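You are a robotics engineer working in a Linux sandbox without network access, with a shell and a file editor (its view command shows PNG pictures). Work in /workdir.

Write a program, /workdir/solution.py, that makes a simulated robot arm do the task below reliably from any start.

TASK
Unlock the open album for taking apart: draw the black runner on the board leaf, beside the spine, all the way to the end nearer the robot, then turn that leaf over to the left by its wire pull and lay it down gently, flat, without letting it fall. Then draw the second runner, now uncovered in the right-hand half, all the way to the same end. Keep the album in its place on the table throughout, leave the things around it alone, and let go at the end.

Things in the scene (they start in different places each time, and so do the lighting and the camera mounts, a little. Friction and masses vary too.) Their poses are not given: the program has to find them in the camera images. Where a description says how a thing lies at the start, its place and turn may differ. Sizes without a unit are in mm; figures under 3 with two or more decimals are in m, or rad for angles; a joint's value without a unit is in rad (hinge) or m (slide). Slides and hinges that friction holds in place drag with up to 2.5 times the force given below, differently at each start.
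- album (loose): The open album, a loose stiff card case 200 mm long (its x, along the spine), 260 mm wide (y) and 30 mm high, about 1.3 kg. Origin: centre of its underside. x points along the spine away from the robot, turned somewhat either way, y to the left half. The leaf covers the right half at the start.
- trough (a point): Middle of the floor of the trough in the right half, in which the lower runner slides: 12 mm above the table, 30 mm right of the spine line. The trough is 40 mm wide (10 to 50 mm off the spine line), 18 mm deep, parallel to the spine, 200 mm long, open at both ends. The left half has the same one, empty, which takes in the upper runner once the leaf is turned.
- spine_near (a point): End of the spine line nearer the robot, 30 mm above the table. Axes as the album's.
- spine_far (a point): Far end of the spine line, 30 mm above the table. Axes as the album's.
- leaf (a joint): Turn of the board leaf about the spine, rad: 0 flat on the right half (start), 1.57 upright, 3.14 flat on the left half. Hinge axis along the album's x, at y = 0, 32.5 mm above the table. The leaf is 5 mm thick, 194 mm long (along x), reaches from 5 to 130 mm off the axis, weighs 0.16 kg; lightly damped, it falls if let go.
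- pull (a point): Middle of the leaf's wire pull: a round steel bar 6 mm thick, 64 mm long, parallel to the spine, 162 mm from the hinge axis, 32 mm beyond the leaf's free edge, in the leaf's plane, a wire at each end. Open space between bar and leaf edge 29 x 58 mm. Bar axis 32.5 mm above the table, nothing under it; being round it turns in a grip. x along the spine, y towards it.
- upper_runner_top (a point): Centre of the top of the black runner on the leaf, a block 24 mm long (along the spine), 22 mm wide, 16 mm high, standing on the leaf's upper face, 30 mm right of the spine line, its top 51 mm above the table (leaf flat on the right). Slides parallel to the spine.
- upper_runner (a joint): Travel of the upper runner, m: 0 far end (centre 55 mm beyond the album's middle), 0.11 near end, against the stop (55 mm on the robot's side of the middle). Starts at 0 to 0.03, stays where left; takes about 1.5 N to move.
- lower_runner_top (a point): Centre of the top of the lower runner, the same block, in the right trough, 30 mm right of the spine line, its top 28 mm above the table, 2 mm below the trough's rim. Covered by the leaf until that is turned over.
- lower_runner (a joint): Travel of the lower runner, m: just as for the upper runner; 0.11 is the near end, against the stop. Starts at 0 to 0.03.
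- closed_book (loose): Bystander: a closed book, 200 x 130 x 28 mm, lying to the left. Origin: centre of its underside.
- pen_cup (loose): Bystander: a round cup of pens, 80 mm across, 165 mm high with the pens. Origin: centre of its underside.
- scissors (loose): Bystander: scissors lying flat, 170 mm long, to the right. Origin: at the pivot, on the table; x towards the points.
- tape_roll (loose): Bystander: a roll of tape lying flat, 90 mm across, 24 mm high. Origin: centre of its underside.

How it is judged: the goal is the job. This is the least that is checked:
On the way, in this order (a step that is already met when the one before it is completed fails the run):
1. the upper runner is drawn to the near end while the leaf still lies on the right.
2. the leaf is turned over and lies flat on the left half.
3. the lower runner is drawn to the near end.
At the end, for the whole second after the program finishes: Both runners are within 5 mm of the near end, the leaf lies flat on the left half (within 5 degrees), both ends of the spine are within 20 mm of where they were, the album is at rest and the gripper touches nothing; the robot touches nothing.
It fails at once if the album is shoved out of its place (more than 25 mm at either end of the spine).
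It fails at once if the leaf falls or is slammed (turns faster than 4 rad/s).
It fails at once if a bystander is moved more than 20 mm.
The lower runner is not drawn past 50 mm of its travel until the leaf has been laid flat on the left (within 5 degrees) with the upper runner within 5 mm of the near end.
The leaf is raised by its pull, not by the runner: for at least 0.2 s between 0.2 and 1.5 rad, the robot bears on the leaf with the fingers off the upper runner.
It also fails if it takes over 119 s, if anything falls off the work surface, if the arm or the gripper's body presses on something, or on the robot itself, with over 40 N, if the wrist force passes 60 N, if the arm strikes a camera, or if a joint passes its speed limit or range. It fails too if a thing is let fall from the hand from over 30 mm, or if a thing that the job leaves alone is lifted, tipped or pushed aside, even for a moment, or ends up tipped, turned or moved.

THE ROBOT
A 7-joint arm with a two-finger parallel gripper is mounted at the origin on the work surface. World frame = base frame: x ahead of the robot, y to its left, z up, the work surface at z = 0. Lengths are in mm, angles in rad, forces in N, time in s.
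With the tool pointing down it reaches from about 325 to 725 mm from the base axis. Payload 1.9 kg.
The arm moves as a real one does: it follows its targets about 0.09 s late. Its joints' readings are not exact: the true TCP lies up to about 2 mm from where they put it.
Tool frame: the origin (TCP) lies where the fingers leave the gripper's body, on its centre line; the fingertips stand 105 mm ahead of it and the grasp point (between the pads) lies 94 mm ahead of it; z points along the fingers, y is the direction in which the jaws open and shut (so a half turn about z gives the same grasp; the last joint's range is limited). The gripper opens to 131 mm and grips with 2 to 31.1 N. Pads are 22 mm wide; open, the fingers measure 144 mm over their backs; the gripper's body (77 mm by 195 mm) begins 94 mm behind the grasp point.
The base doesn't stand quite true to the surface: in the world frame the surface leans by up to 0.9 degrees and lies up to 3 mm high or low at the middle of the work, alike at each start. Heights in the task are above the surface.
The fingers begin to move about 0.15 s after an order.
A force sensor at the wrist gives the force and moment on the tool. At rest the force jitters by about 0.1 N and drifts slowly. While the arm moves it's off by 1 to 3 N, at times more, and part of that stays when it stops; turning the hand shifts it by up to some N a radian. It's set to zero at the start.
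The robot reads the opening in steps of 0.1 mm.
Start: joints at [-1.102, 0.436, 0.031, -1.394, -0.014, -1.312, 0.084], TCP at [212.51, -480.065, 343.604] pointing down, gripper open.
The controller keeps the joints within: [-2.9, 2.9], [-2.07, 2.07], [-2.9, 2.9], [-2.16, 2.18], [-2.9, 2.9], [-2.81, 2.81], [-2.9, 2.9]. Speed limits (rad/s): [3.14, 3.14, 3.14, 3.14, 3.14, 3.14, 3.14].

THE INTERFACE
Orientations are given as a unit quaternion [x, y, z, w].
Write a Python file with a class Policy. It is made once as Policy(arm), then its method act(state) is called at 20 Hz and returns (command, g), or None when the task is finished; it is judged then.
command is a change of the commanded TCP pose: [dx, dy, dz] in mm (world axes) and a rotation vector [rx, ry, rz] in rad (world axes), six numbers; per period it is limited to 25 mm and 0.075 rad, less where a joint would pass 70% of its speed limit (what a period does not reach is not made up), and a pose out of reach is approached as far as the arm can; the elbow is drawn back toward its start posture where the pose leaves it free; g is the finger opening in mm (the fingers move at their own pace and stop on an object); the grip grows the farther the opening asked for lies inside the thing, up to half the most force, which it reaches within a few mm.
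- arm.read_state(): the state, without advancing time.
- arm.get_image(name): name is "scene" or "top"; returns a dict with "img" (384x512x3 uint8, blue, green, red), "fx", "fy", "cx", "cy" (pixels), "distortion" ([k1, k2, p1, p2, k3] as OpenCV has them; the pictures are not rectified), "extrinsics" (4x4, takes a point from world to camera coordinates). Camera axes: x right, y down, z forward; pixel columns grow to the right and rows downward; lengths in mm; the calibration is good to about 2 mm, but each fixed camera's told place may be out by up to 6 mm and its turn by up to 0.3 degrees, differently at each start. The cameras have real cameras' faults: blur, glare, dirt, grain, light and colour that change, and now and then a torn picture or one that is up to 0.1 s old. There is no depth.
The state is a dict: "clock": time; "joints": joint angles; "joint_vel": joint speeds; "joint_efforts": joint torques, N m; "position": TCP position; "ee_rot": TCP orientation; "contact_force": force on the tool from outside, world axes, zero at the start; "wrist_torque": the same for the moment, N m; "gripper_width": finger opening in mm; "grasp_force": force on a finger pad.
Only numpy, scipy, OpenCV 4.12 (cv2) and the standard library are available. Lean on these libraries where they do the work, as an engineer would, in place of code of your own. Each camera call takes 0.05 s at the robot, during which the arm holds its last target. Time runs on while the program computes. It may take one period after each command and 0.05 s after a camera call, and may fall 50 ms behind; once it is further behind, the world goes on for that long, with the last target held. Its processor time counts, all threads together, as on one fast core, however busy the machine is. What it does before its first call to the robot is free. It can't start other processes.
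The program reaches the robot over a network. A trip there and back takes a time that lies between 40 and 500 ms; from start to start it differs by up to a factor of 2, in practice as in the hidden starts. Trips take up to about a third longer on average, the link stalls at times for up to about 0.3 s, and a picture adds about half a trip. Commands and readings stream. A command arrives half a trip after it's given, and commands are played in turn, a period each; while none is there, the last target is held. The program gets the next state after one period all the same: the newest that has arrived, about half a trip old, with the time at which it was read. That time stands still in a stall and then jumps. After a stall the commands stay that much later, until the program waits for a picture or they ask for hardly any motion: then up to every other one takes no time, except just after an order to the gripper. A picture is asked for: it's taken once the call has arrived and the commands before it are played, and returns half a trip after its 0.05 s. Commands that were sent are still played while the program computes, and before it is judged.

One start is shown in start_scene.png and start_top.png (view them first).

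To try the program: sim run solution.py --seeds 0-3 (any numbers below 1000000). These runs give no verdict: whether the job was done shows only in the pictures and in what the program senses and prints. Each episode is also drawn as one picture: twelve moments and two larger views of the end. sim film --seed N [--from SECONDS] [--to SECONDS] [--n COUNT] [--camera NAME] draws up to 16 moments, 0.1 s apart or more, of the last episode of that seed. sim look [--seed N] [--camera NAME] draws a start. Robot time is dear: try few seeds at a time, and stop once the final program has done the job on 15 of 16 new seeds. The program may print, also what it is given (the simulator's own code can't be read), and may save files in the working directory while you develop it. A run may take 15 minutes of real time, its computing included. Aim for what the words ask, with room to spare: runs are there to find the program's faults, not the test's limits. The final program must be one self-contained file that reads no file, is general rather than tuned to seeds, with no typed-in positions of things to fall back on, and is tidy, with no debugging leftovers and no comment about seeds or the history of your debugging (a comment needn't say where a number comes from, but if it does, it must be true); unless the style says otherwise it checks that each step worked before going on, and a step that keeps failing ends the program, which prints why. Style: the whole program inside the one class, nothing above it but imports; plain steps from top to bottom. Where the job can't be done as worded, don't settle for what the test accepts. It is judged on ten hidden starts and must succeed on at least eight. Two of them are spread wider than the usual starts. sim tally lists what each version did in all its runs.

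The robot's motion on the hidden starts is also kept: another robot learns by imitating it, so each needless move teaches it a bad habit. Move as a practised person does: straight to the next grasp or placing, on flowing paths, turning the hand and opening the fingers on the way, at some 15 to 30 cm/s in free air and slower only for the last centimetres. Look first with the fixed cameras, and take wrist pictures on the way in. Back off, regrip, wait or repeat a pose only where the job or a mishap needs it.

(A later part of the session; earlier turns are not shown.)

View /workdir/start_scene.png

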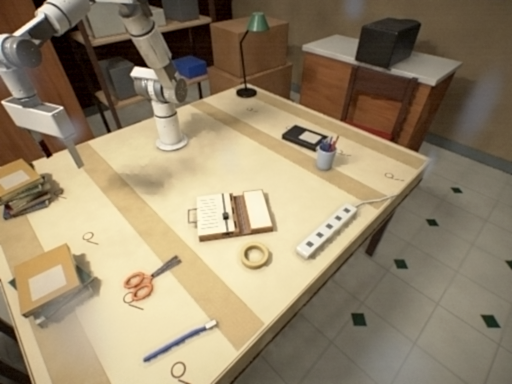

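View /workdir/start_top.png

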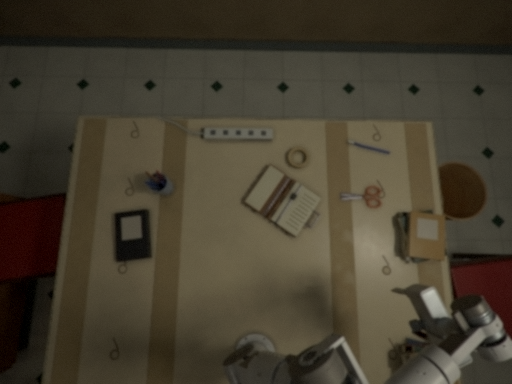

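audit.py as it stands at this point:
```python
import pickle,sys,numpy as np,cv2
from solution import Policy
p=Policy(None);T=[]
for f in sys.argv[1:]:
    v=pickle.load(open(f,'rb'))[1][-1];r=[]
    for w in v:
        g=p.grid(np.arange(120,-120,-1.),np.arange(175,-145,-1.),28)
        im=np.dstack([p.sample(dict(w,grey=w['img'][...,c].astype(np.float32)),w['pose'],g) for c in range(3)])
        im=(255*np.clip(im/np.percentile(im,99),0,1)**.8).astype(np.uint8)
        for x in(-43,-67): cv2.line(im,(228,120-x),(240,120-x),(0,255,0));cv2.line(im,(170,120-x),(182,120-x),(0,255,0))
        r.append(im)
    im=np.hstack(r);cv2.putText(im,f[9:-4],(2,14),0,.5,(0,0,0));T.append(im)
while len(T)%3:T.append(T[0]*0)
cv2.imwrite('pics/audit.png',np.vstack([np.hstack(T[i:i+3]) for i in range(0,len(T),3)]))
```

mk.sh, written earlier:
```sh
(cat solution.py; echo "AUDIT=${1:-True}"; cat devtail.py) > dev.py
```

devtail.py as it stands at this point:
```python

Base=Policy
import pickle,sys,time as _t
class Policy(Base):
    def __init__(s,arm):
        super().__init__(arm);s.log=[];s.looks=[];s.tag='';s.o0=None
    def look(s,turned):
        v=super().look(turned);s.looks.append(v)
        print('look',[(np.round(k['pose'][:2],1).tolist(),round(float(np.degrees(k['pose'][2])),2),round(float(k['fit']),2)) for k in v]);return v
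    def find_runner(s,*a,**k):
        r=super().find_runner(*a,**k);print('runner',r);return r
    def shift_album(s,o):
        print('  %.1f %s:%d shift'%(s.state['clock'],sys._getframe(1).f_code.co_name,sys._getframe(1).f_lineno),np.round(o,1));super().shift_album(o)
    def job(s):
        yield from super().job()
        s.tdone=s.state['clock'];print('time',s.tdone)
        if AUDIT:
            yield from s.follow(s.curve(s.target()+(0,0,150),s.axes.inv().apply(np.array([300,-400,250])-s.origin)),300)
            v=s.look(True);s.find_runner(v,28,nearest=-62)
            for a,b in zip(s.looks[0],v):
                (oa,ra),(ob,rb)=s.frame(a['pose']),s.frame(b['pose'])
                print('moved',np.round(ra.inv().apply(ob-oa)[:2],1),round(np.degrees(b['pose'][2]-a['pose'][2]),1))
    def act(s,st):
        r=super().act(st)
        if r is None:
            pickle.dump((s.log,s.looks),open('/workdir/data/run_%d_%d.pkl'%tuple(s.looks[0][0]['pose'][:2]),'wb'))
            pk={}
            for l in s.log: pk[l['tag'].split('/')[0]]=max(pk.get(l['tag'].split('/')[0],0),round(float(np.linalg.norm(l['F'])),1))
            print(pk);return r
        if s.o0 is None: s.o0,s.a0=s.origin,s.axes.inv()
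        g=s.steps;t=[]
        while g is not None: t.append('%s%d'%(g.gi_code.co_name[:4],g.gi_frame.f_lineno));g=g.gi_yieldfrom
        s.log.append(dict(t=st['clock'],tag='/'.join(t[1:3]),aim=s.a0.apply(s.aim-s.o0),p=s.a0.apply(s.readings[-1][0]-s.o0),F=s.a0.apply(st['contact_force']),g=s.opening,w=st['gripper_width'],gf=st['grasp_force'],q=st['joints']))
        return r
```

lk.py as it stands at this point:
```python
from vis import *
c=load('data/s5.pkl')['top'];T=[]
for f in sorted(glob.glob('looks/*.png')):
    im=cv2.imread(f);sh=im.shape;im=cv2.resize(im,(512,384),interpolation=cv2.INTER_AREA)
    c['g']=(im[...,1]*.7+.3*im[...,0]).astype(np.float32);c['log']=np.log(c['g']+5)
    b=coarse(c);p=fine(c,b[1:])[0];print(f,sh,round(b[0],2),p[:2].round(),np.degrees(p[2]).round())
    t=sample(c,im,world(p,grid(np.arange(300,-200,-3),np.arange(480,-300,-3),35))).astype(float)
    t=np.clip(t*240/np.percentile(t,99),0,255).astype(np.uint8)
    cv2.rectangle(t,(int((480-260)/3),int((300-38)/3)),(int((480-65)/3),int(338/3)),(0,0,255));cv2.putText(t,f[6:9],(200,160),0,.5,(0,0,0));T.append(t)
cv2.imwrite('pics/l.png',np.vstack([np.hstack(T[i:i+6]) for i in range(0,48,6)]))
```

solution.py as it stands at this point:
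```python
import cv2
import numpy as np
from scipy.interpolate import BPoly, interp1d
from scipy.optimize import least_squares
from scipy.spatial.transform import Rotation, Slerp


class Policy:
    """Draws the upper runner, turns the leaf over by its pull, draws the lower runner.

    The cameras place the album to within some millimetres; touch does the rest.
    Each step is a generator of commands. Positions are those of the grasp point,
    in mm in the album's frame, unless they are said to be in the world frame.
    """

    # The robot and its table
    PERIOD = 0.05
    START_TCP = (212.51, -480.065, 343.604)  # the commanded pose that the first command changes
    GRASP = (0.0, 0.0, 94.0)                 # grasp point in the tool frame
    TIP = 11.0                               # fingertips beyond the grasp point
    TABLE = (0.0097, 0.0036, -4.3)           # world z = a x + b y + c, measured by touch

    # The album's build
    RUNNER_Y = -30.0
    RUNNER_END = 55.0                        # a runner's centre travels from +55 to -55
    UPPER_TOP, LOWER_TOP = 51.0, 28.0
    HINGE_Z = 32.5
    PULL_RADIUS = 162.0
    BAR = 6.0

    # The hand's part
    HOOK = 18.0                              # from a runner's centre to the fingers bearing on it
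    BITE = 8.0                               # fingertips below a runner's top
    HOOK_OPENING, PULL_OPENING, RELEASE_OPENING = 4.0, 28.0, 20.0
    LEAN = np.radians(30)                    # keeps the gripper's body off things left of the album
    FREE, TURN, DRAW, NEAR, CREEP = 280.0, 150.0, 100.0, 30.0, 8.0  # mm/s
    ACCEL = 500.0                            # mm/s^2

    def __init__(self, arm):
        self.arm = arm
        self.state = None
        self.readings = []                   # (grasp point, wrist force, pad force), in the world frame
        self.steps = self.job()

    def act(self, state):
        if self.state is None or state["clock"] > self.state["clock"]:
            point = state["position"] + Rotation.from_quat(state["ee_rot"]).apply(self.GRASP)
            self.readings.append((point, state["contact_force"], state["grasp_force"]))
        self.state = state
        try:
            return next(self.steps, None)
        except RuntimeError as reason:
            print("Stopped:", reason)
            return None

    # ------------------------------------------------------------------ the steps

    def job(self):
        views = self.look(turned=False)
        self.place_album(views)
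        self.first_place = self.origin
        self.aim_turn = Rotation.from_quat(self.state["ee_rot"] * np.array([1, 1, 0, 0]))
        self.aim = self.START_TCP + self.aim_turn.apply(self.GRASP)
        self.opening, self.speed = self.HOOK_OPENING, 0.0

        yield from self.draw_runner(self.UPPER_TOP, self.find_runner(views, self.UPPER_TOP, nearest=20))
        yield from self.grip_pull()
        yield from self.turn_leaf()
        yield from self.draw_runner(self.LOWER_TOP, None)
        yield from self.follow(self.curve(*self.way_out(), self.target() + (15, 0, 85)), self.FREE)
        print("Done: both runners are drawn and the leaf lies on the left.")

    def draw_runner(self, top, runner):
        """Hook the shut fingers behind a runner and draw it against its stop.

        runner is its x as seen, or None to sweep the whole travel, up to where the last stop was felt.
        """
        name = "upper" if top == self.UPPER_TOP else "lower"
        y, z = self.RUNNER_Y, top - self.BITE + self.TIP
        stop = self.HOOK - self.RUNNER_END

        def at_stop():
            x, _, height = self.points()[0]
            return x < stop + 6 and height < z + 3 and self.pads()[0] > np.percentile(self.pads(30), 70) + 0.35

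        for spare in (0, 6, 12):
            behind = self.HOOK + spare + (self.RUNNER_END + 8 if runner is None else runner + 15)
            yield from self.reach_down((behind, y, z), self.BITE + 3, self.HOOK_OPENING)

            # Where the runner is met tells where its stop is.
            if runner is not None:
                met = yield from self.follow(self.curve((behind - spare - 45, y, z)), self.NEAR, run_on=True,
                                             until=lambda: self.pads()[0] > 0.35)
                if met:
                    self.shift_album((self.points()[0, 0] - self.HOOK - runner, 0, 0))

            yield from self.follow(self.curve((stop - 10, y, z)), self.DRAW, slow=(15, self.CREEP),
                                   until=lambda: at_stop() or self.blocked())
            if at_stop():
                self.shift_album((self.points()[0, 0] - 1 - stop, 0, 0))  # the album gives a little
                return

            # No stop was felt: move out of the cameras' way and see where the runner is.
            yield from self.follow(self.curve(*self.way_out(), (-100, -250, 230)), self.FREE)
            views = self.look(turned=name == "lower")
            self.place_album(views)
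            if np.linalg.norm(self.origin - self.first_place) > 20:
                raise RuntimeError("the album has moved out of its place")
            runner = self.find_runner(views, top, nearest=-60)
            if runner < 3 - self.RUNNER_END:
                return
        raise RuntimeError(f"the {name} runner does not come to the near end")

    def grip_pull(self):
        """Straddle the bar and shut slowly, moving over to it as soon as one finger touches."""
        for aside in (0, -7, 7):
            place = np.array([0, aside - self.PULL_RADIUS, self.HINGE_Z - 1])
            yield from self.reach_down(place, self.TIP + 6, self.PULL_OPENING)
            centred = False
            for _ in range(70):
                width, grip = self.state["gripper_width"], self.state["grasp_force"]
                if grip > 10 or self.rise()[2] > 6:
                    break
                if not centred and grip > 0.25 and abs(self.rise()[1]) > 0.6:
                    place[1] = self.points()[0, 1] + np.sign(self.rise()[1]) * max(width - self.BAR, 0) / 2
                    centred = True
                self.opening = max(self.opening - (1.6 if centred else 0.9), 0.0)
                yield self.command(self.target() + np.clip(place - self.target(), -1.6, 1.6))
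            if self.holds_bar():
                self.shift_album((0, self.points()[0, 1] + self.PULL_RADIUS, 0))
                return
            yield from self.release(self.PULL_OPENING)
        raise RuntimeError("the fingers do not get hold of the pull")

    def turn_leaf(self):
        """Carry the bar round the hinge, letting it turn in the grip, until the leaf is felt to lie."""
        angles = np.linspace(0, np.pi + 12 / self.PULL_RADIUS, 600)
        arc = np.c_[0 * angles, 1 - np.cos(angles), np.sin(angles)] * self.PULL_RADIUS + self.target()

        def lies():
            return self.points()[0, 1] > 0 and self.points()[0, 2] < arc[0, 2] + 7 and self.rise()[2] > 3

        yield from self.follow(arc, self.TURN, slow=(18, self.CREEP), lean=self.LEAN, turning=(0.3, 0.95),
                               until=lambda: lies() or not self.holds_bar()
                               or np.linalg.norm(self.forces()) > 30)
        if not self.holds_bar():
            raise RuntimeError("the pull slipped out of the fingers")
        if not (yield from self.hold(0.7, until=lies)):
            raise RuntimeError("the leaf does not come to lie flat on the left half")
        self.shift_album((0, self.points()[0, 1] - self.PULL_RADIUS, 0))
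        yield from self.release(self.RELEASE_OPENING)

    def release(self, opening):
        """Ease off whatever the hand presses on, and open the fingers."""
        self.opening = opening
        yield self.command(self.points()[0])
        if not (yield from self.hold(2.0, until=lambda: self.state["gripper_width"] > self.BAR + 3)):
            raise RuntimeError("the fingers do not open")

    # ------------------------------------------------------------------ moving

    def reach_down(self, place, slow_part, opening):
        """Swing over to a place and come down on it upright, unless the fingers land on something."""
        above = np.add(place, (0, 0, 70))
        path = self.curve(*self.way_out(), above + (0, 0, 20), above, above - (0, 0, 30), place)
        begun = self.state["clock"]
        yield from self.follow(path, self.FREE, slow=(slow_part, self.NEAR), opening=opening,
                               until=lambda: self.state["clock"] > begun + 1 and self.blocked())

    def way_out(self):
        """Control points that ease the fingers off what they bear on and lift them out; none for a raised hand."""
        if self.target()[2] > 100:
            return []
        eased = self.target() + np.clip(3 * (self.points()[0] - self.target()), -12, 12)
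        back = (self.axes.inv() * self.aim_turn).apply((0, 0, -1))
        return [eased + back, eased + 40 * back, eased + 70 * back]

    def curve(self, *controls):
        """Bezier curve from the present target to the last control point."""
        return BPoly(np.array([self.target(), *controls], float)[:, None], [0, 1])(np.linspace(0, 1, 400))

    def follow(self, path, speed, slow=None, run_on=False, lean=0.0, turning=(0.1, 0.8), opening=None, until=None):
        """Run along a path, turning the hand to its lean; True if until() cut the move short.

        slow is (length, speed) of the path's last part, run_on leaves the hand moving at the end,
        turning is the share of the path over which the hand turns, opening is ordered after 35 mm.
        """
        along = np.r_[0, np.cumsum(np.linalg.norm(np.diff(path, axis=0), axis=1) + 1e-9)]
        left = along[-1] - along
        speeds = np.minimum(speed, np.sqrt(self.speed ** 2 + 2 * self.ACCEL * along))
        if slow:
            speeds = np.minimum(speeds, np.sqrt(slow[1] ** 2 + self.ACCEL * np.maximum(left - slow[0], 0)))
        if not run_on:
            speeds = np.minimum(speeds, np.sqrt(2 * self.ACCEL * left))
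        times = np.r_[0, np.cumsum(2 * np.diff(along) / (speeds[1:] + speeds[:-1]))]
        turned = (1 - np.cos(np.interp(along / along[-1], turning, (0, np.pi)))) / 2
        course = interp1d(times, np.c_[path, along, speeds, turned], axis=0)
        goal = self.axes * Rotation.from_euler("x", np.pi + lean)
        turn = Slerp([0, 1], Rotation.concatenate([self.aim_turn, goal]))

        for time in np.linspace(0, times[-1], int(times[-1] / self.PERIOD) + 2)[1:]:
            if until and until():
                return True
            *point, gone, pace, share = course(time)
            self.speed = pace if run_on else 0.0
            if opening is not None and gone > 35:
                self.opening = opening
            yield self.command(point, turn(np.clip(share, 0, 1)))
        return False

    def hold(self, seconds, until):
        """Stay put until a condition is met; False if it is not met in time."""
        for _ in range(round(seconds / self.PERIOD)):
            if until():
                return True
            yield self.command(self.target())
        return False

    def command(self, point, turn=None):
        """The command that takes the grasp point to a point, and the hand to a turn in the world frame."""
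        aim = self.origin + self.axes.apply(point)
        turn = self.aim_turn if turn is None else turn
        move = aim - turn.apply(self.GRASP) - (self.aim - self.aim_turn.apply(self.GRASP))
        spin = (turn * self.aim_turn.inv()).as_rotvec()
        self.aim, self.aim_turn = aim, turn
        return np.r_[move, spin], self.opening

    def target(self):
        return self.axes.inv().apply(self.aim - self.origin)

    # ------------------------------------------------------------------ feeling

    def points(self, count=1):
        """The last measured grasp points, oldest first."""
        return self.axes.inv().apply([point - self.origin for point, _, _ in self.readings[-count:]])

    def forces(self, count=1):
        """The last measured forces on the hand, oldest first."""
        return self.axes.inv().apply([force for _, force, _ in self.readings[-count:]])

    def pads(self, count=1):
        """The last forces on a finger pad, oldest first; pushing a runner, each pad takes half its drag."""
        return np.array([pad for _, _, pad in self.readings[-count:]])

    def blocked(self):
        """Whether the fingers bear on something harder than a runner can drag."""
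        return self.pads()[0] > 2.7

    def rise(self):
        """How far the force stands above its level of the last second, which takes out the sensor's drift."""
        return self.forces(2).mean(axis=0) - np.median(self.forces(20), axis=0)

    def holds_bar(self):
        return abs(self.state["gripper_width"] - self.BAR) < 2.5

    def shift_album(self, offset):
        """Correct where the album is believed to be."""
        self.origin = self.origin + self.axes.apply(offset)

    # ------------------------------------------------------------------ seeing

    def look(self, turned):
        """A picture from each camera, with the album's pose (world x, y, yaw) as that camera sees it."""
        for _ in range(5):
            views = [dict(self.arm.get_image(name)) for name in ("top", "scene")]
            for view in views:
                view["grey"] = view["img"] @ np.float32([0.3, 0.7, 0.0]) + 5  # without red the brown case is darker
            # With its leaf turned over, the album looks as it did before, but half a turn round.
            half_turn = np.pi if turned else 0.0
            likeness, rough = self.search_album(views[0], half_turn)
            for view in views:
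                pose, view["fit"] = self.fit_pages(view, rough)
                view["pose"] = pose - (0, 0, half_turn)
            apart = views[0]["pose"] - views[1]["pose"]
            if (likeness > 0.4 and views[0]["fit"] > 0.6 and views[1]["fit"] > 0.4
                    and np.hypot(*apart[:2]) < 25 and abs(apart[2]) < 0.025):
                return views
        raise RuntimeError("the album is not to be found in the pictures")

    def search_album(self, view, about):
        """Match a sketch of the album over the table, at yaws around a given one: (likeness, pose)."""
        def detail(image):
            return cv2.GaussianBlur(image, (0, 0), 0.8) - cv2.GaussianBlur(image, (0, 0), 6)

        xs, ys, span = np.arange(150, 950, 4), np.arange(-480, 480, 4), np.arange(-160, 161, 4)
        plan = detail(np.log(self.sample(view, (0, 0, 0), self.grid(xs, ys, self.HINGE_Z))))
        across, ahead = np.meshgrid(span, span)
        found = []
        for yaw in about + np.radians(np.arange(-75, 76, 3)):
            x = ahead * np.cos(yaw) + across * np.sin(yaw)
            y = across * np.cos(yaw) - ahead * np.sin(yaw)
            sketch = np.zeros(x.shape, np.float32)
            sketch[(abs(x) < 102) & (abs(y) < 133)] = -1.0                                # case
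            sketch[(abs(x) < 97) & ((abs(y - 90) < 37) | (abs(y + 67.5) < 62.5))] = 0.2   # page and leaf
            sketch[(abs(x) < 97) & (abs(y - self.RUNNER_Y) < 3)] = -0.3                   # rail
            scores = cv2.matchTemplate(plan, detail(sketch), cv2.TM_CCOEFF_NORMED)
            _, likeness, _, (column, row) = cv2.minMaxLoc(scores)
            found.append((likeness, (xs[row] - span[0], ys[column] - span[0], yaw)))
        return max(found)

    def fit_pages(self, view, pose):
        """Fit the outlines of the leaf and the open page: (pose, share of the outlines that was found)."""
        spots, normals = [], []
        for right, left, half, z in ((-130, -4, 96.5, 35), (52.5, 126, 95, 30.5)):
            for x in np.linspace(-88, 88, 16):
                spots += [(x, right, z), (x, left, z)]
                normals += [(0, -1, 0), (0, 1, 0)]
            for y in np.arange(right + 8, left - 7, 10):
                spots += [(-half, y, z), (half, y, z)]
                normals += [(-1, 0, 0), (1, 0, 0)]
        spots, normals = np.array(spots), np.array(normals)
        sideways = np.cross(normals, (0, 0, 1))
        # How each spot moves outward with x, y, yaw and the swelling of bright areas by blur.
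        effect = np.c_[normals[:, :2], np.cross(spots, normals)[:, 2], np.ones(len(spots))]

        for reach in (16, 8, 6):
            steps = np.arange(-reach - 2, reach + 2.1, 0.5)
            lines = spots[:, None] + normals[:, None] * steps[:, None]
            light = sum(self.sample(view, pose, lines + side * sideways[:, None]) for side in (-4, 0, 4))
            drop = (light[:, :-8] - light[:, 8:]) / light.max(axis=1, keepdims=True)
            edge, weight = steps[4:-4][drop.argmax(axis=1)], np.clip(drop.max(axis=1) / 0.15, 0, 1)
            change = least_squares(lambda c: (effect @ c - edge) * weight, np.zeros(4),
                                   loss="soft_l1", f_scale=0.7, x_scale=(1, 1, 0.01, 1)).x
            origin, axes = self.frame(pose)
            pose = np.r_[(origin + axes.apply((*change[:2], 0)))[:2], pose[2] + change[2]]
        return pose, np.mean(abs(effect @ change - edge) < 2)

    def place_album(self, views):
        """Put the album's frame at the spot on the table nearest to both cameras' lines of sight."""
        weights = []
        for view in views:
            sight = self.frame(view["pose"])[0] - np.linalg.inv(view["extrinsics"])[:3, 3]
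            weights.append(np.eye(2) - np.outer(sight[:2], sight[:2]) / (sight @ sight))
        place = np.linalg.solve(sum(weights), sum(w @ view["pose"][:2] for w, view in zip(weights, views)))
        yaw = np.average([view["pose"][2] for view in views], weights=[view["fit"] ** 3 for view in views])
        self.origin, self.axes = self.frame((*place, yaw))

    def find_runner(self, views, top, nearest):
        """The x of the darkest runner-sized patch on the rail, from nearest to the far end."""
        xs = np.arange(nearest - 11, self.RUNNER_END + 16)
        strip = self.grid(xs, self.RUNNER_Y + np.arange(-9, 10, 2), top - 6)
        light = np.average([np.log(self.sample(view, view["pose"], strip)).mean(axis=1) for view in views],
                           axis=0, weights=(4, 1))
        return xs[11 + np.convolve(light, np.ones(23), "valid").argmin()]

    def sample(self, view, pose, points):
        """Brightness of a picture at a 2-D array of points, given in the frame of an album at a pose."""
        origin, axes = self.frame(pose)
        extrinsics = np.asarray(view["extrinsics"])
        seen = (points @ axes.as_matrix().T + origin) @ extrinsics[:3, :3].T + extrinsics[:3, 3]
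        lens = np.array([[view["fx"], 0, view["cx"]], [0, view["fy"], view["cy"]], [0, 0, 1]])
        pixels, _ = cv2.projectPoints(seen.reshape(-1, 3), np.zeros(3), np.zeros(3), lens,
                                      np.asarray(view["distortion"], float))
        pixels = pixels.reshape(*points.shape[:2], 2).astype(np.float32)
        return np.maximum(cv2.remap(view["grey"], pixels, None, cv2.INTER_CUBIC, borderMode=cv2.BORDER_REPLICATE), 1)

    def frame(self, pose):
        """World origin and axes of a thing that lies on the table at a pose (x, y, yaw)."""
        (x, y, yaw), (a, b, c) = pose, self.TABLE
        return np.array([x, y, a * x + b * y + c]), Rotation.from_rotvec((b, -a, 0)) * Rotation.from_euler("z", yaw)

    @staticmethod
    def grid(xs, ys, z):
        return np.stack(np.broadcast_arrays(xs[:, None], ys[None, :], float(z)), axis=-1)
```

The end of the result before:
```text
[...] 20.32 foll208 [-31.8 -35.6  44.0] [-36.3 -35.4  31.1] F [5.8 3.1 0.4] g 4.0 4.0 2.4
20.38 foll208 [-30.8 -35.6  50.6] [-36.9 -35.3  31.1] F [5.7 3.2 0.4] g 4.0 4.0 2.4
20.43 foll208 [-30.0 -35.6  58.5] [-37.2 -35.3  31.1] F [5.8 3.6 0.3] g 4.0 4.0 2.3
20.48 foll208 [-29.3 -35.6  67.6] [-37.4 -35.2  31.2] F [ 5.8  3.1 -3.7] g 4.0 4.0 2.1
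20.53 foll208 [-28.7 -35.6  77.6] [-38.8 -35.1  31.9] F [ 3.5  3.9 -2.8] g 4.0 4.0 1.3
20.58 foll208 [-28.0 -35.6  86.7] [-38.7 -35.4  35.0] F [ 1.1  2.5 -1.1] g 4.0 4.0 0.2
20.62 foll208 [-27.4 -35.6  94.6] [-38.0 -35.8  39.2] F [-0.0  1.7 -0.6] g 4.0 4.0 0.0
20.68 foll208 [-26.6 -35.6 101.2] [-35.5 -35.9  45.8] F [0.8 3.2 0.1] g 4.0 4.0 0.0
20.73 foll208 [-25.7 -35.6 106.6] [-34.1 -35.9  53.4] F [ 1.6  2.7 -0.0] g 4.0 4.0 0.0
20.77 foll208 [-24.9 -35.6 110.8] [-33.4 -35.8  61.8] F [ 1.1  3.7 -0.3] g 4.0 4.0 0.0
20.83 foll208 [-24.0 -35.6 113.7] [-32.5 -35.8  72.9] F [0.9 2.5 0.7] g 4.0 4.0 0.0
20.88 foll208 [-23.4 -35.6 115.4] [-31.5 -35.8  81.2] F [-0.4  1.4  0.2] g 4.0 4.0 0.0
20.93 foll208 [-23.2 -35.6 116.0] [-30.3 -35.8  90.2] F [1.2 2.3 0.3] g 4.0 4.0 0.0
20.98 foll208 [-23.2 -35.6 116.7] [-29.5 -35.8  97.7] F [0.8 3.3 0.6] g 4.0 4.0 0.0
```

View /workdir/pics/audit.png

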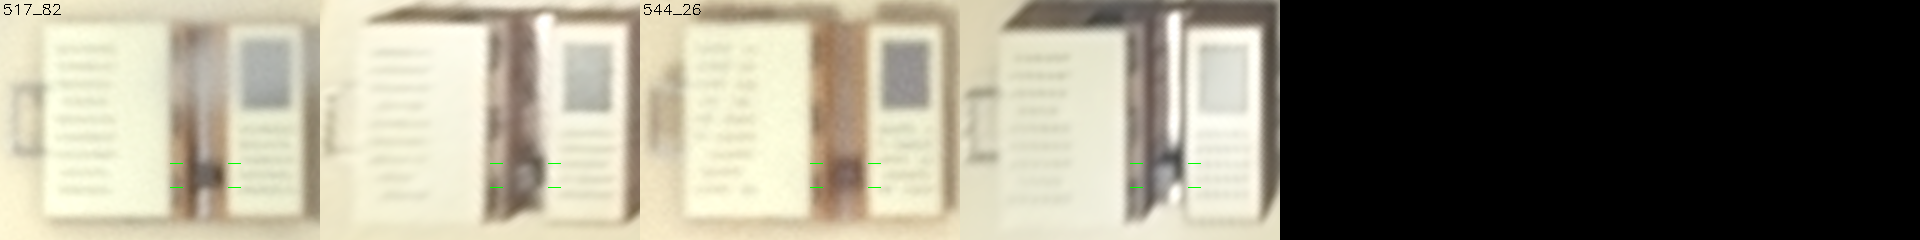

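```bash
cd /workdir; cat > ed.py <<'E'
s=open('solution.py').read()
def rep(a,b):
    global s
    assert s.count(a)==1,a
    s=s.replace(a,b);open('solution.py','w').write(s)
def between(a,b,new):
    i=s.index(a);rep(s[i:s.index(b,i)],new)
E
python3 - <<'E'
from ed import *
rep("""  # the album gives a little
""","""  # the album gives a little
                yield self.command(self.target() + (6, 0, 0))             # ease off the stop
""")
between('        """Control points that ease','    def curve','''        """Control points that lift the fingers out along their own line; none for a raised hand."""
        here = self.target()
        back = (self.axes.inv() * self.aim_turn).apply((0, 0, -1))
        return [here + 30 * back, here + 70 * back] if here[2] < 100 else []

''')
rep("self.HINGE_Z - 1])","self.HINGE_Z - self.DEPTH])")
rep("self.TIP + 6, self.PULL","self.TIP + self.DEPTH + 4, self.PULL")
rep("    HOOK_OPENING, PULL","    DEPTH = 4.0                              # grasp point past the bar, which creeps tipward as it turns\n    HOOK_OPENING, PULL")
rep("np.pi + 12 /","np.pi + 9 /");rep("slow=(18, self.CREEP), lean","slow=(16, self.CREEP), lean")
between("            return self.points()[0, 1] > 0 and","\n        yield from self.follow(arc","""            _, y, height = self.points()[0] - (0, 0, self.HINGE_Z)
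            return y > 0 and height < 12 and self.rise()[2] > max(3, height)
""")
rep("""        self.shift_album((0, self.points()[0, 1] - self.PULL_RADIUS, 0))
""","""        _, y, height = self.points()[0] - (0, 0, self.HINGE_Z)
        self.shift_album((0, y + height * np.tan(self.LEAN) - self.PULL_RADIUS, 0))
""")
between("        light = np.average(","        return xs[11","""        light = sum(weight * np.log(self.sample(view, view["pose"], strip)).mean(axis=1)
                    for view, weight in zip(views, (4, 1)))
""")
rep("self.find_runner(views, top, nearest=-60)","self.find_runner(views[:1], top, nearest=-60)")
E
sed -i 's/s.find_runner(v,28/s.find_runner(v[:1],28/; s/np.round(o,1));super/np.round(o,1),"z %.1f pad %.1f"%(s.points()[0,2],np.median(s.pads(20))));super/' devtail.py
sh mk.sh; rm data/run_*; for s in 131 123 114 142; do sim run dev.py --seeds $s; done;  python3 audit.py data/run_*
```

View /workdir/pics/audit.png

```text
seed 131: ran (28.01 s)
  peaks (forces smoothed over 0.04 s; joint_speed as a share of its limit): {'wrist_N': 12.04, 'joint_speed': 0.34}
  printed:
    look [([609.1, 85.5], -23.6, 0.98), ([618.7, 86.8], -23.65, 0.89)]
    runner 54.0
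      5.3 draw_runner:96 shift [2.7 0.  0. ] z 54.1 pad 0.0
      7.4 draw_runner:101 shift [0.3 0.  0. ] z 54.2 pad 0.8
      11.3 grip_pull:132 shift [0.  0.9 0. ] z 28.5 pad 0.0
      16.8 turn_leaf:154 shift [ 0.  -4.8  0. ] z 24.8 pad 15.5
      22.3 draw_runner:101 shift [-4.6  0.   0. ] z 31.1 pad 1.0
    Done: both runners are drawn and the leaf lies on the left.
    time 23.1917
    look [([601.6, 83.8], -24.16, 0.98), ([609.8, 85.8], -23.95, 0.86)]
    runner -52.0
    moved [-6.2 -4.6] -0.6
    moved [-7.8 -4.5] -0.3
    {'job67': 4.6, 'job68': 6.4, 'job69': 12.1, 'job70': 4.0, 'job71': 6.0, 'foll210': 4.3}
seed 131 drawn, picture: /workdir/pics/film_15_131.png
1 run
seed 123: ran (26.45 s)
  peaks (forces smoothed over 0.04 s; joint_speed as a share of its limit): {'wrist_N': 11.12, 'joint_speed': 0.27}
  printed:
    look [([603.8, -119.6], -1.0, 0.87), ([601.1, -122.6], -1.42, 0.98)]
    runner 50.0
      4.8 draw_runner:96 shift [2. 0. 0.] z 54.1 pad 0.0
      6.9 draw_runner:101 shift [-0.9  0.   0. ] z 54.2 pad 1.1
      10.8 grip_pull:132 shift [ 0.  -2.7  0. ] z 28.9 pad 0.0
      16.2 turn_leaf:154 shift [ 0.  -4.4  0. ] z 25.7 pad 15.5
      21.4 draw_runner:101 shift [-2.7  0.   0. ] z 31.1 pad 0.7
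    Done: both runners are drawn and the leaf lies on the left.
    time 22.2917
    look [([599.4, -123.6], -1.51, 0.93), ([596.0, -126.9], -2.12, 0.82)]
    runner 59.0
    moved [-4.3 -4. ] -0.5
    moved [-5.  -4.4] -0.7
    {'job67': 4.2, 'job68': 4.6, 'job69': 11.3, 'job70': 4.0, 'job71': 3.6, 'foll210': 3.1}
seed 123 drawn, picture: /workdir/pics/film_16_123.png
1 run
seed 114: ran (26.16 s, 0.05 s of it while the program computed)
  peaks (forces smoothed over 0.04 s; joint_speed as a share of its limit): {'wrist_N': 12.04, 'joint_speed': 0.3}
  printed:
    look [([556.9, -183.5], -23.5, 0.87), ([557.9, -169.4], -23.55, 0.86)]
    runner 37.0
      4.5 draw_runner:96 shift [5.9 0.  0. ] z 54.1 pad 0.0
      6.6 draw_runner:101 shift [-0.9  0.   0. ] z 54.2 pad 0.8
      10.5 grip_pull:132 shift [0.  2.3 0. ] z 28.5 pad 0.0
      15.9 turn_leaf:154 shift [ 0. -1.  0.] z 25.8 pad 15.5
      21.1 draw_runner:101 shift [-2.  0.  0.] z 31.2 pad 1.2
    Done: both runners are drawn and the leaf lies on the left.
    time 22.0083
    look [([554.0, -182.3], -23.53, 0.81), ([553.8, -168.3], -23.62, 0.85)]
    runner -54.0
    moved [-3.2 -0.1] -0.0
    moved [-4.2 -0.6] -0.1
    {'job67': 4.0, 'job68': 5.1, 'job69': 13.2, 'job70': 3.8, 'job71': 4.9, 'foll210': 3.0}
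seed 114 drawn, picture: /workdir/pics/film_17_114.png
1 run
seed 142: ran (26.72 s, 0.06 s of it while the program computed)
  peaks (forces smoothed over 0.04 s; joint_speed as a share of its limit): {'wrist_N': 10.77, 'joint_speed': 0.26}
  printed:
    look [([545.1, 41.5], 43.21, 0.88), ([548.0, 30.5], 43.56, 0.88)]
    runner 31.0
      4.9 draw_runner:96 shift [4.8 0.  0. ] z 54.0 pad 0.0
      6.9 draw_runner:101 shift [-1.9  0.   0. ] z 54.1 pad 0.9
      10.7 grip_pull:132 shift [ 0.  -0.5  0. ] z 28.5 pad 0.0
      16.0 turn_leaf:154 shift [ 0. -2.  0.] z 25.9 pad 15.5
      21.2 draw_runner:101 shift [-1.6  0.   0. ] z 31.1 pad 0.7
    Done: both runners are drawn and the leaf lies on the left.
    time 22.1333
    look [([542.5, 36.5], 42.21, 0.86), ([544.9, 27.0], 42.16, 0.66)]
    runner -56.0
    moved [-5.3 -1.8] -1.0
    moved [-4.6 -0.4] -1.4
    {'job67': 5.2, 'job68': 5.4, 'job69': 11.9, 'job70': 5.5, 'job71': 4.5, 'foll210': 5.0}
seed 142 drawn, picture: /workdir/pics/film_18_142.png
1 run
```

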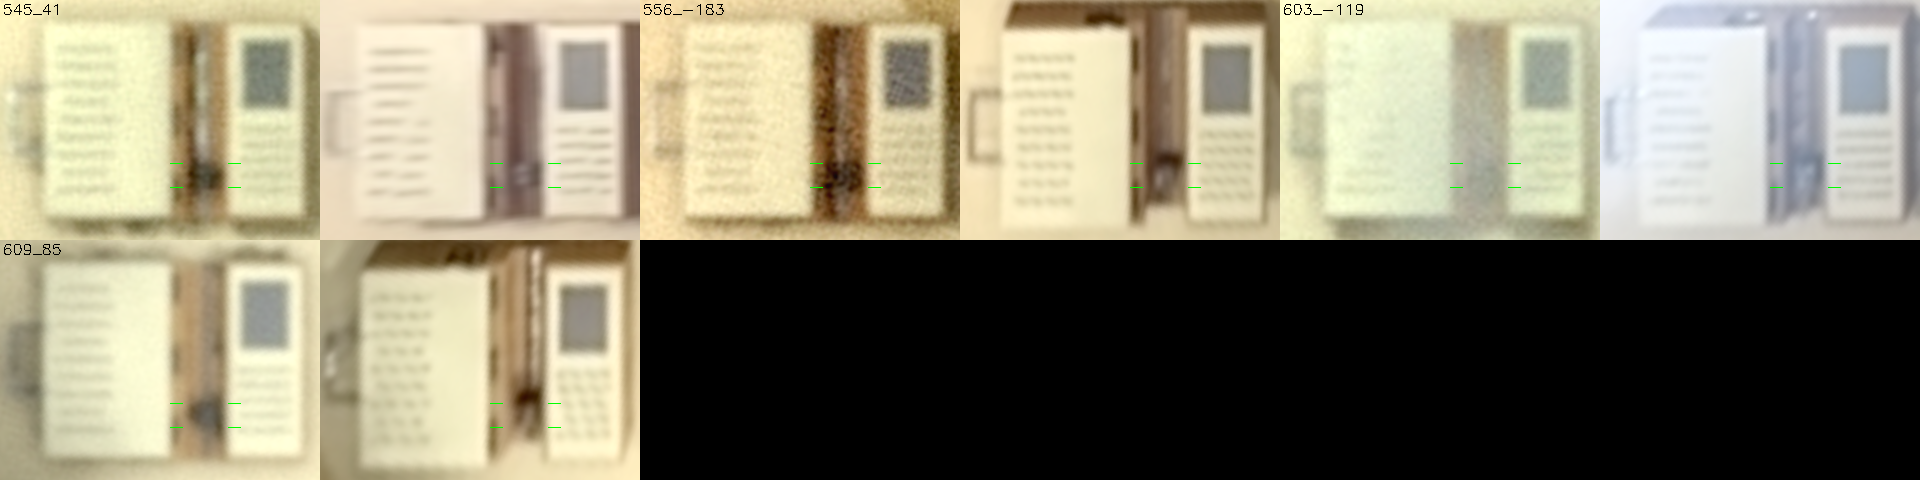

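```bash
cd /workdir; python3 - <<'E'
from ed import *
between("    GRASP = (","    TABLE =","""    GRASP = (0.0, 0.0, 90.0)                 # grasp point in the tool frame: deep, as the bar rolls in the grip
    TIP = 15.0                               # fingertips beyond the grasp point
""")
between("    DEPTH = 4.0","    HOOK_OPENING, PULL","")
rep("self.HINGE_Z - self.DEPTH])","self.HINGE_Z])");rep("self.TIP + self.DEPTH + 4","self.TIP + 4")
rep("np.pi + 9 /","np.pi + 11 /")
rep("HOOK = 18.0","HOOK = 21.0");rep("runner + 15)","runner + 13)")
rep("x < stop + 6 and height < z + 3 and self.pads()[0] > np.percentile(self.pads(30), 70) + 0.35","x < stop + doubt + 1 and height < z + 3 and self.pads()[0] > drag + 0.35")
rep("            x, _, height = self.points()[0]\n","            x, _, height = self.points()[0]\n            drag = np.percentile(self.pads(30), 70)\n")
between("            # Where the runner is met","                                   until=lambda: at_stop()","""            # Where the runner is met tells where its stop is.
            doubt = 5
            if runner is not None:
                met = yield from self.follow(self.curve((self.HOOK + runner - 28, y, z)), self.NEAR, run_on=True,
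                                             until=lambda: self.pads()[0] > 0.35)
                error = self.points()[0, 0] - self.HOOK - runner
                if met and abs(error) < 11:
                    self.shift_album((error, 0, 0))
                else:
                    doubt = 11

            yield from self.follow(self.curve((stop - doubt - 6, y, z)), self.DRAW, slow=(2 * doubt + 6, self.CREEP),
""")
rep("            if at_stop():\n","            yield from self.hold(0.5, until=lambda: at_stop() or self.blocked())\n            if at_stop():\n")
rep("self.points()[0, 0] - 1 - stop","self.points()[0, 0] - 2 - stop")
rep("4.0, 28.0, 20.0","4.0, 26.0, 20.0")
E
cat > rr.py <<'E'
import pickle,glob,numpy as np,cv2
from solution import Policy
p=Policy(None)
def cs(views,top,nearest):
    xs=np.arange(nearest-21,55+26);strip=p.grid(xs,-30+np.arange(-9,10,2),top-6)
    l=sum(w*np.log(p.sample(v,v['pose'],strip)).mean(1) for v,w in zip(views,(4,1)))
    k=np.r_[np.full(10,-1/20),np.full(23,1/23),np.full(10,-1/20)];r=np.convolve(l,k,'valid');return int(xs[21+r.argmin()]),round(float(r.min()),2)
for f in sorted(glob.glob('data/run_*')):
    L=pickle.load(open(f,'rb'))[1];print(f,p.find_runner(L[0],51,20),cs(L[0],51,20),p.find_runner(L[-1][:1],28,-60),cs(L[-1][:1],28,-60))
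c=pickle.load(open('data/s5.pkl','rb'))['ims']['top'][0]
for f in sorted(glob.glob('looks/*')):
    v=dict(c,grey=cv2.imread(f)@np.float32([.3,.7,0])+5);l,r=p.search_album(v,0);v['pose'],fit=p.fit_pages(v,r)
    print(f[6:9],'%.2f %.2f'%(l,fit),p.find_runner([v],51,20),cs([v],51,20),end=' | ')
E
python3 rr.py; sim film --seed 131 --from 14 --to 18.5 --n 6 --camera scene
```

```text
data/run_545_41.pkl 31.0 (32, -3.53) -56.0 (-56, -1.52)
data/run_556_-183.pkl 37.0 (38, -3.63) -54.0 (-54, -1.6)
data/run_603_-119.pkl 50.0 (50, -1.09) 59.0 (-51, -0.1)
data/run_609_85.pkl 54.0 (54, -2.57) -52.0 (-52, -0.87)
100 0.75 0.96 26.0 (25, -1.46) | 101 0.75 0.95 48.0 (47, -1.49) | 102 0.71 0.79 33.0 (33, -1.58) | 103 0.64 0.90 30.0 (30, -1.51) | 104 0.73 0.85 44.0 (44, -2.35) | 105 0.64 0.98 44.0 (44, -1.31) | 106 0.71 0.84 26.0 (27, -2.93) | 107 0.78 0.67 40.0 (40, -1.74) | 108 0.66 0.88 45.0 (47, -0.97) | 109 0.77 0.95 38.0 (37, -1.62) | 110 0.72 0.95 47.0 (47, -1.65) | 111 0.73 0.92 32.0 (32, -2.22) | 112 0.67 0.88 52.0 (52, -2.1) | 113 0.78 0.88 43.0 (42, -1.97) | 114 0.64 0.85 37.0 (37, -3.15) | 115 0.66 0.82 54.0 (56, -0.62) | 116 0.65 0.82 40.0 (39, -0.98) | 117 0.72 0.90 39.0 (40, -2.18) | 118 0.68 0.98 39.0 (39, -1.34) | 119 0.73 0.95 33.0 (33, -1.59) | 120 0.75 0.92 37.0 (38, -1.39) | 121 0.71 0.80 35.0 (37, -1.32) | 122 0.73 0.81 30.0 (30, -2.19) | 123 0.57 0.86 49.0 (50, -0.86) | 124 0.76 0.95 35.0 (35, -1.7) | 125 0.63 0.98 52.0 (52, -1.19) | 126 0.76 0.94 49.0 (50, -1.5) | 127 0.63 0.86 42.0 (44, -1.07) | 128 0.77 0.94 51.0 (52, -2.46) | 129 0.78 0.96 33.0 (32, -1.81) | 130 0.66 0.61 31.0 (31, -2.09) | 131 0.78 0.90 53.0 (52, -1.82) | 132 0.70 0.97 30.0 (30, -2.03) | 133 0.67 0.59 36.0 (36, -2.76) | 134 0.74 0.93 46.0 (46, -1.77) | 135 0.70 0.90 48.0 (48, -1.93) | 136 0.68 0.96 30.0 (30, -1.58) | 137 0.73 0.86 39.0 (39, -1.46) | 138 0.69 0.84 26.0 (27, -1.51) | 139 0.63 0.80 24.0 (25, -1.05) | 140 0.66 0.95 37.0 (37, -1.75) | 141 0.68 1.00 39.0 (39, -1.97) | 142 0.60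 0.87 32.0 (32, -2.75) | 143 0.69 0.94 33.0 (33, -2.25) | 144 0.67 0.87 47.0 (47, -1.93) | 145 0.73 0.99 29.0 (29, -1.55) | 146 0.66 0.98 27.0 (28, -1.38) | 147 0.75 0.84 31.0 (31, -1.99) | picture: /workdir/pics/part_1_131.png
```

View /workdir/pics/part_1_131.png

```bash
cd /workdir; python3 - <<'E'
from ed import *
rep('"""The x of the darkest runner-sized patch on the rail, from nearest to the far end."""','"""The x, from nearest to the far end, of the runner-sized patch that stands out darkest from the rail."""')
rep("np.arange(nearest - 11, self.RUNNER_END + 16)","np.arange(nearest - 21, self.RUNNER_END + 26)")
rep("""        return xs[11 + np.convolve(light, np.ones(23), "valid").argmin()]""","""        contrast = np.pad(np.full(23, 1 / 23), 10, constant_values=-1 / 20)
        return xs[21 + np.convolve(light, contrast, "valid").argmin()]""")
between("            if (likeness > 0.4","                return views","""            if (likeness > 0.35 and views[0]["fit"] > 0.45 and views[1]["fit"] > 0.3
                    and np.hypot(*apart[:2]) < 28 and abs(apart[2]) < 0.02 + 0.01 * attempt):
""")
rep("        for _ in range(5):\n            views","        for attempt in range(5):\n            views")
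E
sh mk.sh; rm data/run_*; for s in 133 130 144 143; do sim run dev.py --seeds $s; done;  python3 audit.py data/run_*
```

View /workdir/pics/audit.png

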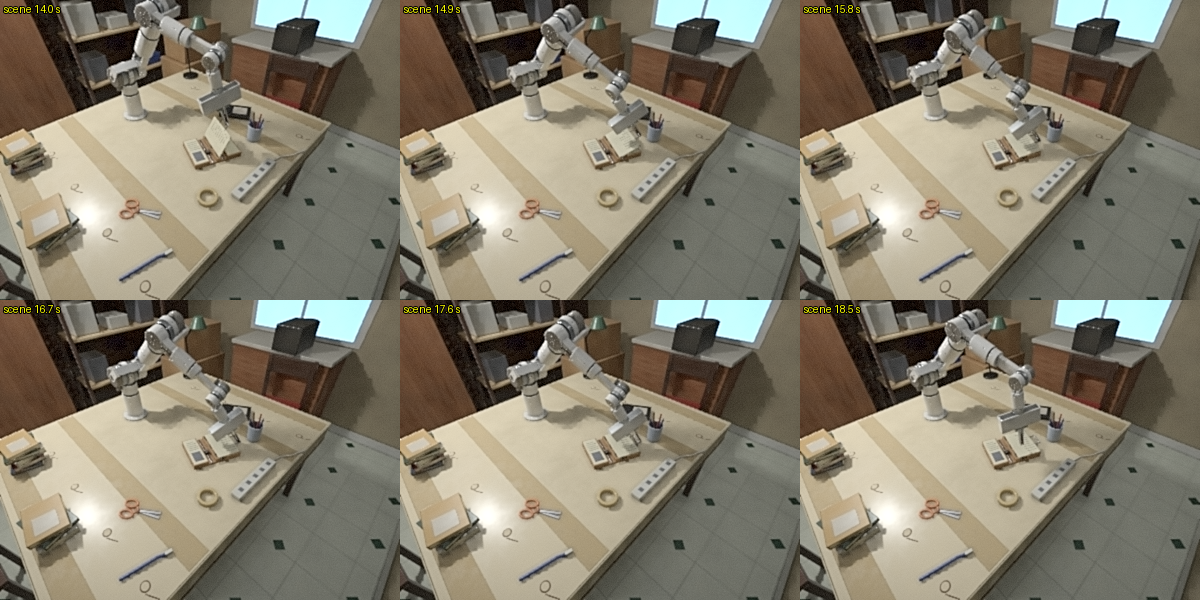

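```text
seed 133: ran (25.75 s, 0.11 s of it while the program computed)
  peaks (forces smoothed over 0.04 s; joint_speed as a share of its limit): {'wrist_N': 11.73, 'joint_speed': 0.28}
  printed:
    look [([544.8, -50.4], 8.54, 0.87), ([548.6, -51.5], 8.57, 0.97)]
    runner 37.0
      5.0 draw_runner:98 shift [-6.  0.  0.] z 58.1 pad 0.0
      7.1 draw_runner:106 shift [-2.3  0.   0. ] z 58.2 pad 1.3
      10.8 grip_pull:137 shift [0.  0.7 0. ] z 32.4 pad 0.0
      15.8 turn_leaf:159 shift [ 0.  -0.3  0. ] z 31.4 pad 15.5
      20.6 draw_runner:106 shift [-1.2  0.   0. ] z 35.2 pad 1.5
    Done: both runners are drawn and the leaf lies on the left.
    time 21.5333
    look [([541.5, -51.1], 7.9, 0.76), ([545.5, -51.8], 8.33, 0.82)]
    runner -53.0
    moved [-3.4 -0.2] -0.6
    moved [-3.1  0.2] -0.2
    {'job66': 3.7, 'job67': 5.1, 'job68': 13.3, 'job69': 4.2, 'job70': 4.8, 'foll215': 2.9}
seed 133 drawn, picture: /workdir/pics/film_19_133.png
1 run
seed 130: ran (26.4 s, 0.05 s of it while the program computed)
  peaks (forces smoothed over 0.04 s; joint_speed as a share of its limit): {'wrist_N': 12.25, 'joint_speed': 0.28}
  printed:
    look [([615.8, -51.1], -1.86, 0.93), ([610.7, -55.2], -2.17, 0.99)]
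    runner 33.0
      5.0 draw_runner:98 shift [2. 0. 0.] z 58.1 pad 0.0
      7.0 draw_runner:106 shift [-1.7  0.   0. ] z 58.4 pad 1.2
      10.8 grip_pull:137 shift [ 0. -1.  0.] z 32.5 pad 0.0
      16.0 turn_leaf:159 shift [ 0.  -0.6  0. ] z 30.0 pad 15.5
      21.0 draw_runner:106 shift [-1.6  0.   0. ] z 35.2 pad 0.9
    Done: both runners are drawn and the leaf lies on the left.
    time 21.9
    look [([612.1, -50.4], -2.54, 0.89), ([606.8, -54.4], -2.18, 0.88)]
    runner -55.0
    moved [-3.6  0.7] -0.7
    moved [-3.9  0.6] -0.0
    {'job66': 5.6, 'job67': 7.5, 'job68': 13.4, 'job69': 4.3, 'job70': 6.0, 'foll215': 4.5}
seed 130 drawn, picture: /workdir/pics/film_20_130.png
1 run
seed 144: ran (25.91 s)
  peaks (forces smoothed over 0.04 s; joint_speed as a share of its limit): {'wrist_N': 15.02, 'joint_speed': 0.29}
  printed:
    look [([542.6, -9.3], 7.5, 0.88), ([560.0, -3.7], 7.35, 0.9)]
    runner 47.0
      5.0 draw_runner:98 shift [0.1 0.  0. ] z 58.0 pad 0.0
      7.2 draw_runner:106 shift [-1.4  0.   0. ] z 58.2 pad 1.1
      10.9 grip_pull:137 shift [ 0.  -1.5  0. ] z 32.7 pad 0.0
      15.3 turn_leaf:159 shift [0.  1.1 0. ] z 36.5 pad 15.6
      20.5 draw_runner:106 shift [-3.1  0.   0. ] z 35.2 pad 1.2
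    Done: both runners are drawn and the leaf lies on the left.
    time 21.4
    look [([536.4, -8.8], 7.01, 0.77), ([553.9, -2.5], 7.08, 0.82)]
    runner -53.0
    moved [-6.1  1.2] -0.5
    moved [-5.9  1.9] -0.3
    {'job66': 4.6, 'job67': 4.7, 'job68': 17.1, 'job69': 5.1, 'job70': 3.6, 'foll215': 5.4}
seed 144 drawn, picture: /workdir/pics/film_21_144.png
1 run
seed 143: ran (25.68 s)
  peaks (forces smoothed over 0.04 s; joint_speed as a share of its limit): {'wrist_N': 14.17, 'joint_speed': 0.34}
  printed:
    look [([509.9, 155.2], 3.16, 0.96), ([518.5, 146.1], 3.23, 0.9)]
    runner 33.0
      5.2 draw_runner:98 shift [-3.3  0.   0. ] z 58.1 pad 0.0
      7.3 draw_runner:106 shift [-3.  0.  0.] z 58.3 pad 1.2
      11.0 grip_pull:137 shift [0.  1.7 0. ] z 32.5 pad 0.0
      15.2 turn_leaf:159 shift [0.  0.2 0. ] z 36.9 pad 15.5
      20.1 draw_runner:106 shift [-0.5  0.   0. ] z 35.2 pad 1.0
    Done: both runners are drawn and the leaf lies on the left.
    time 20.975
    look [([507.9, 156.7], 2.52, 0.98), ([516.8, 148.0], 2.9, 0.86)]
    runner -56.0
    moved [-1.9  1.7] -0.6
    moved [-1.6  2.1] -0.3
    {'job66': 3.8, 'job67': 4.9, 'job68': 15.3, 'job69': 3.1, 'job70': 5.1, 'foll215': 3.2}
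seed 143 drawn, picture: /workdir/pics/film_22_143.png
1 run
```

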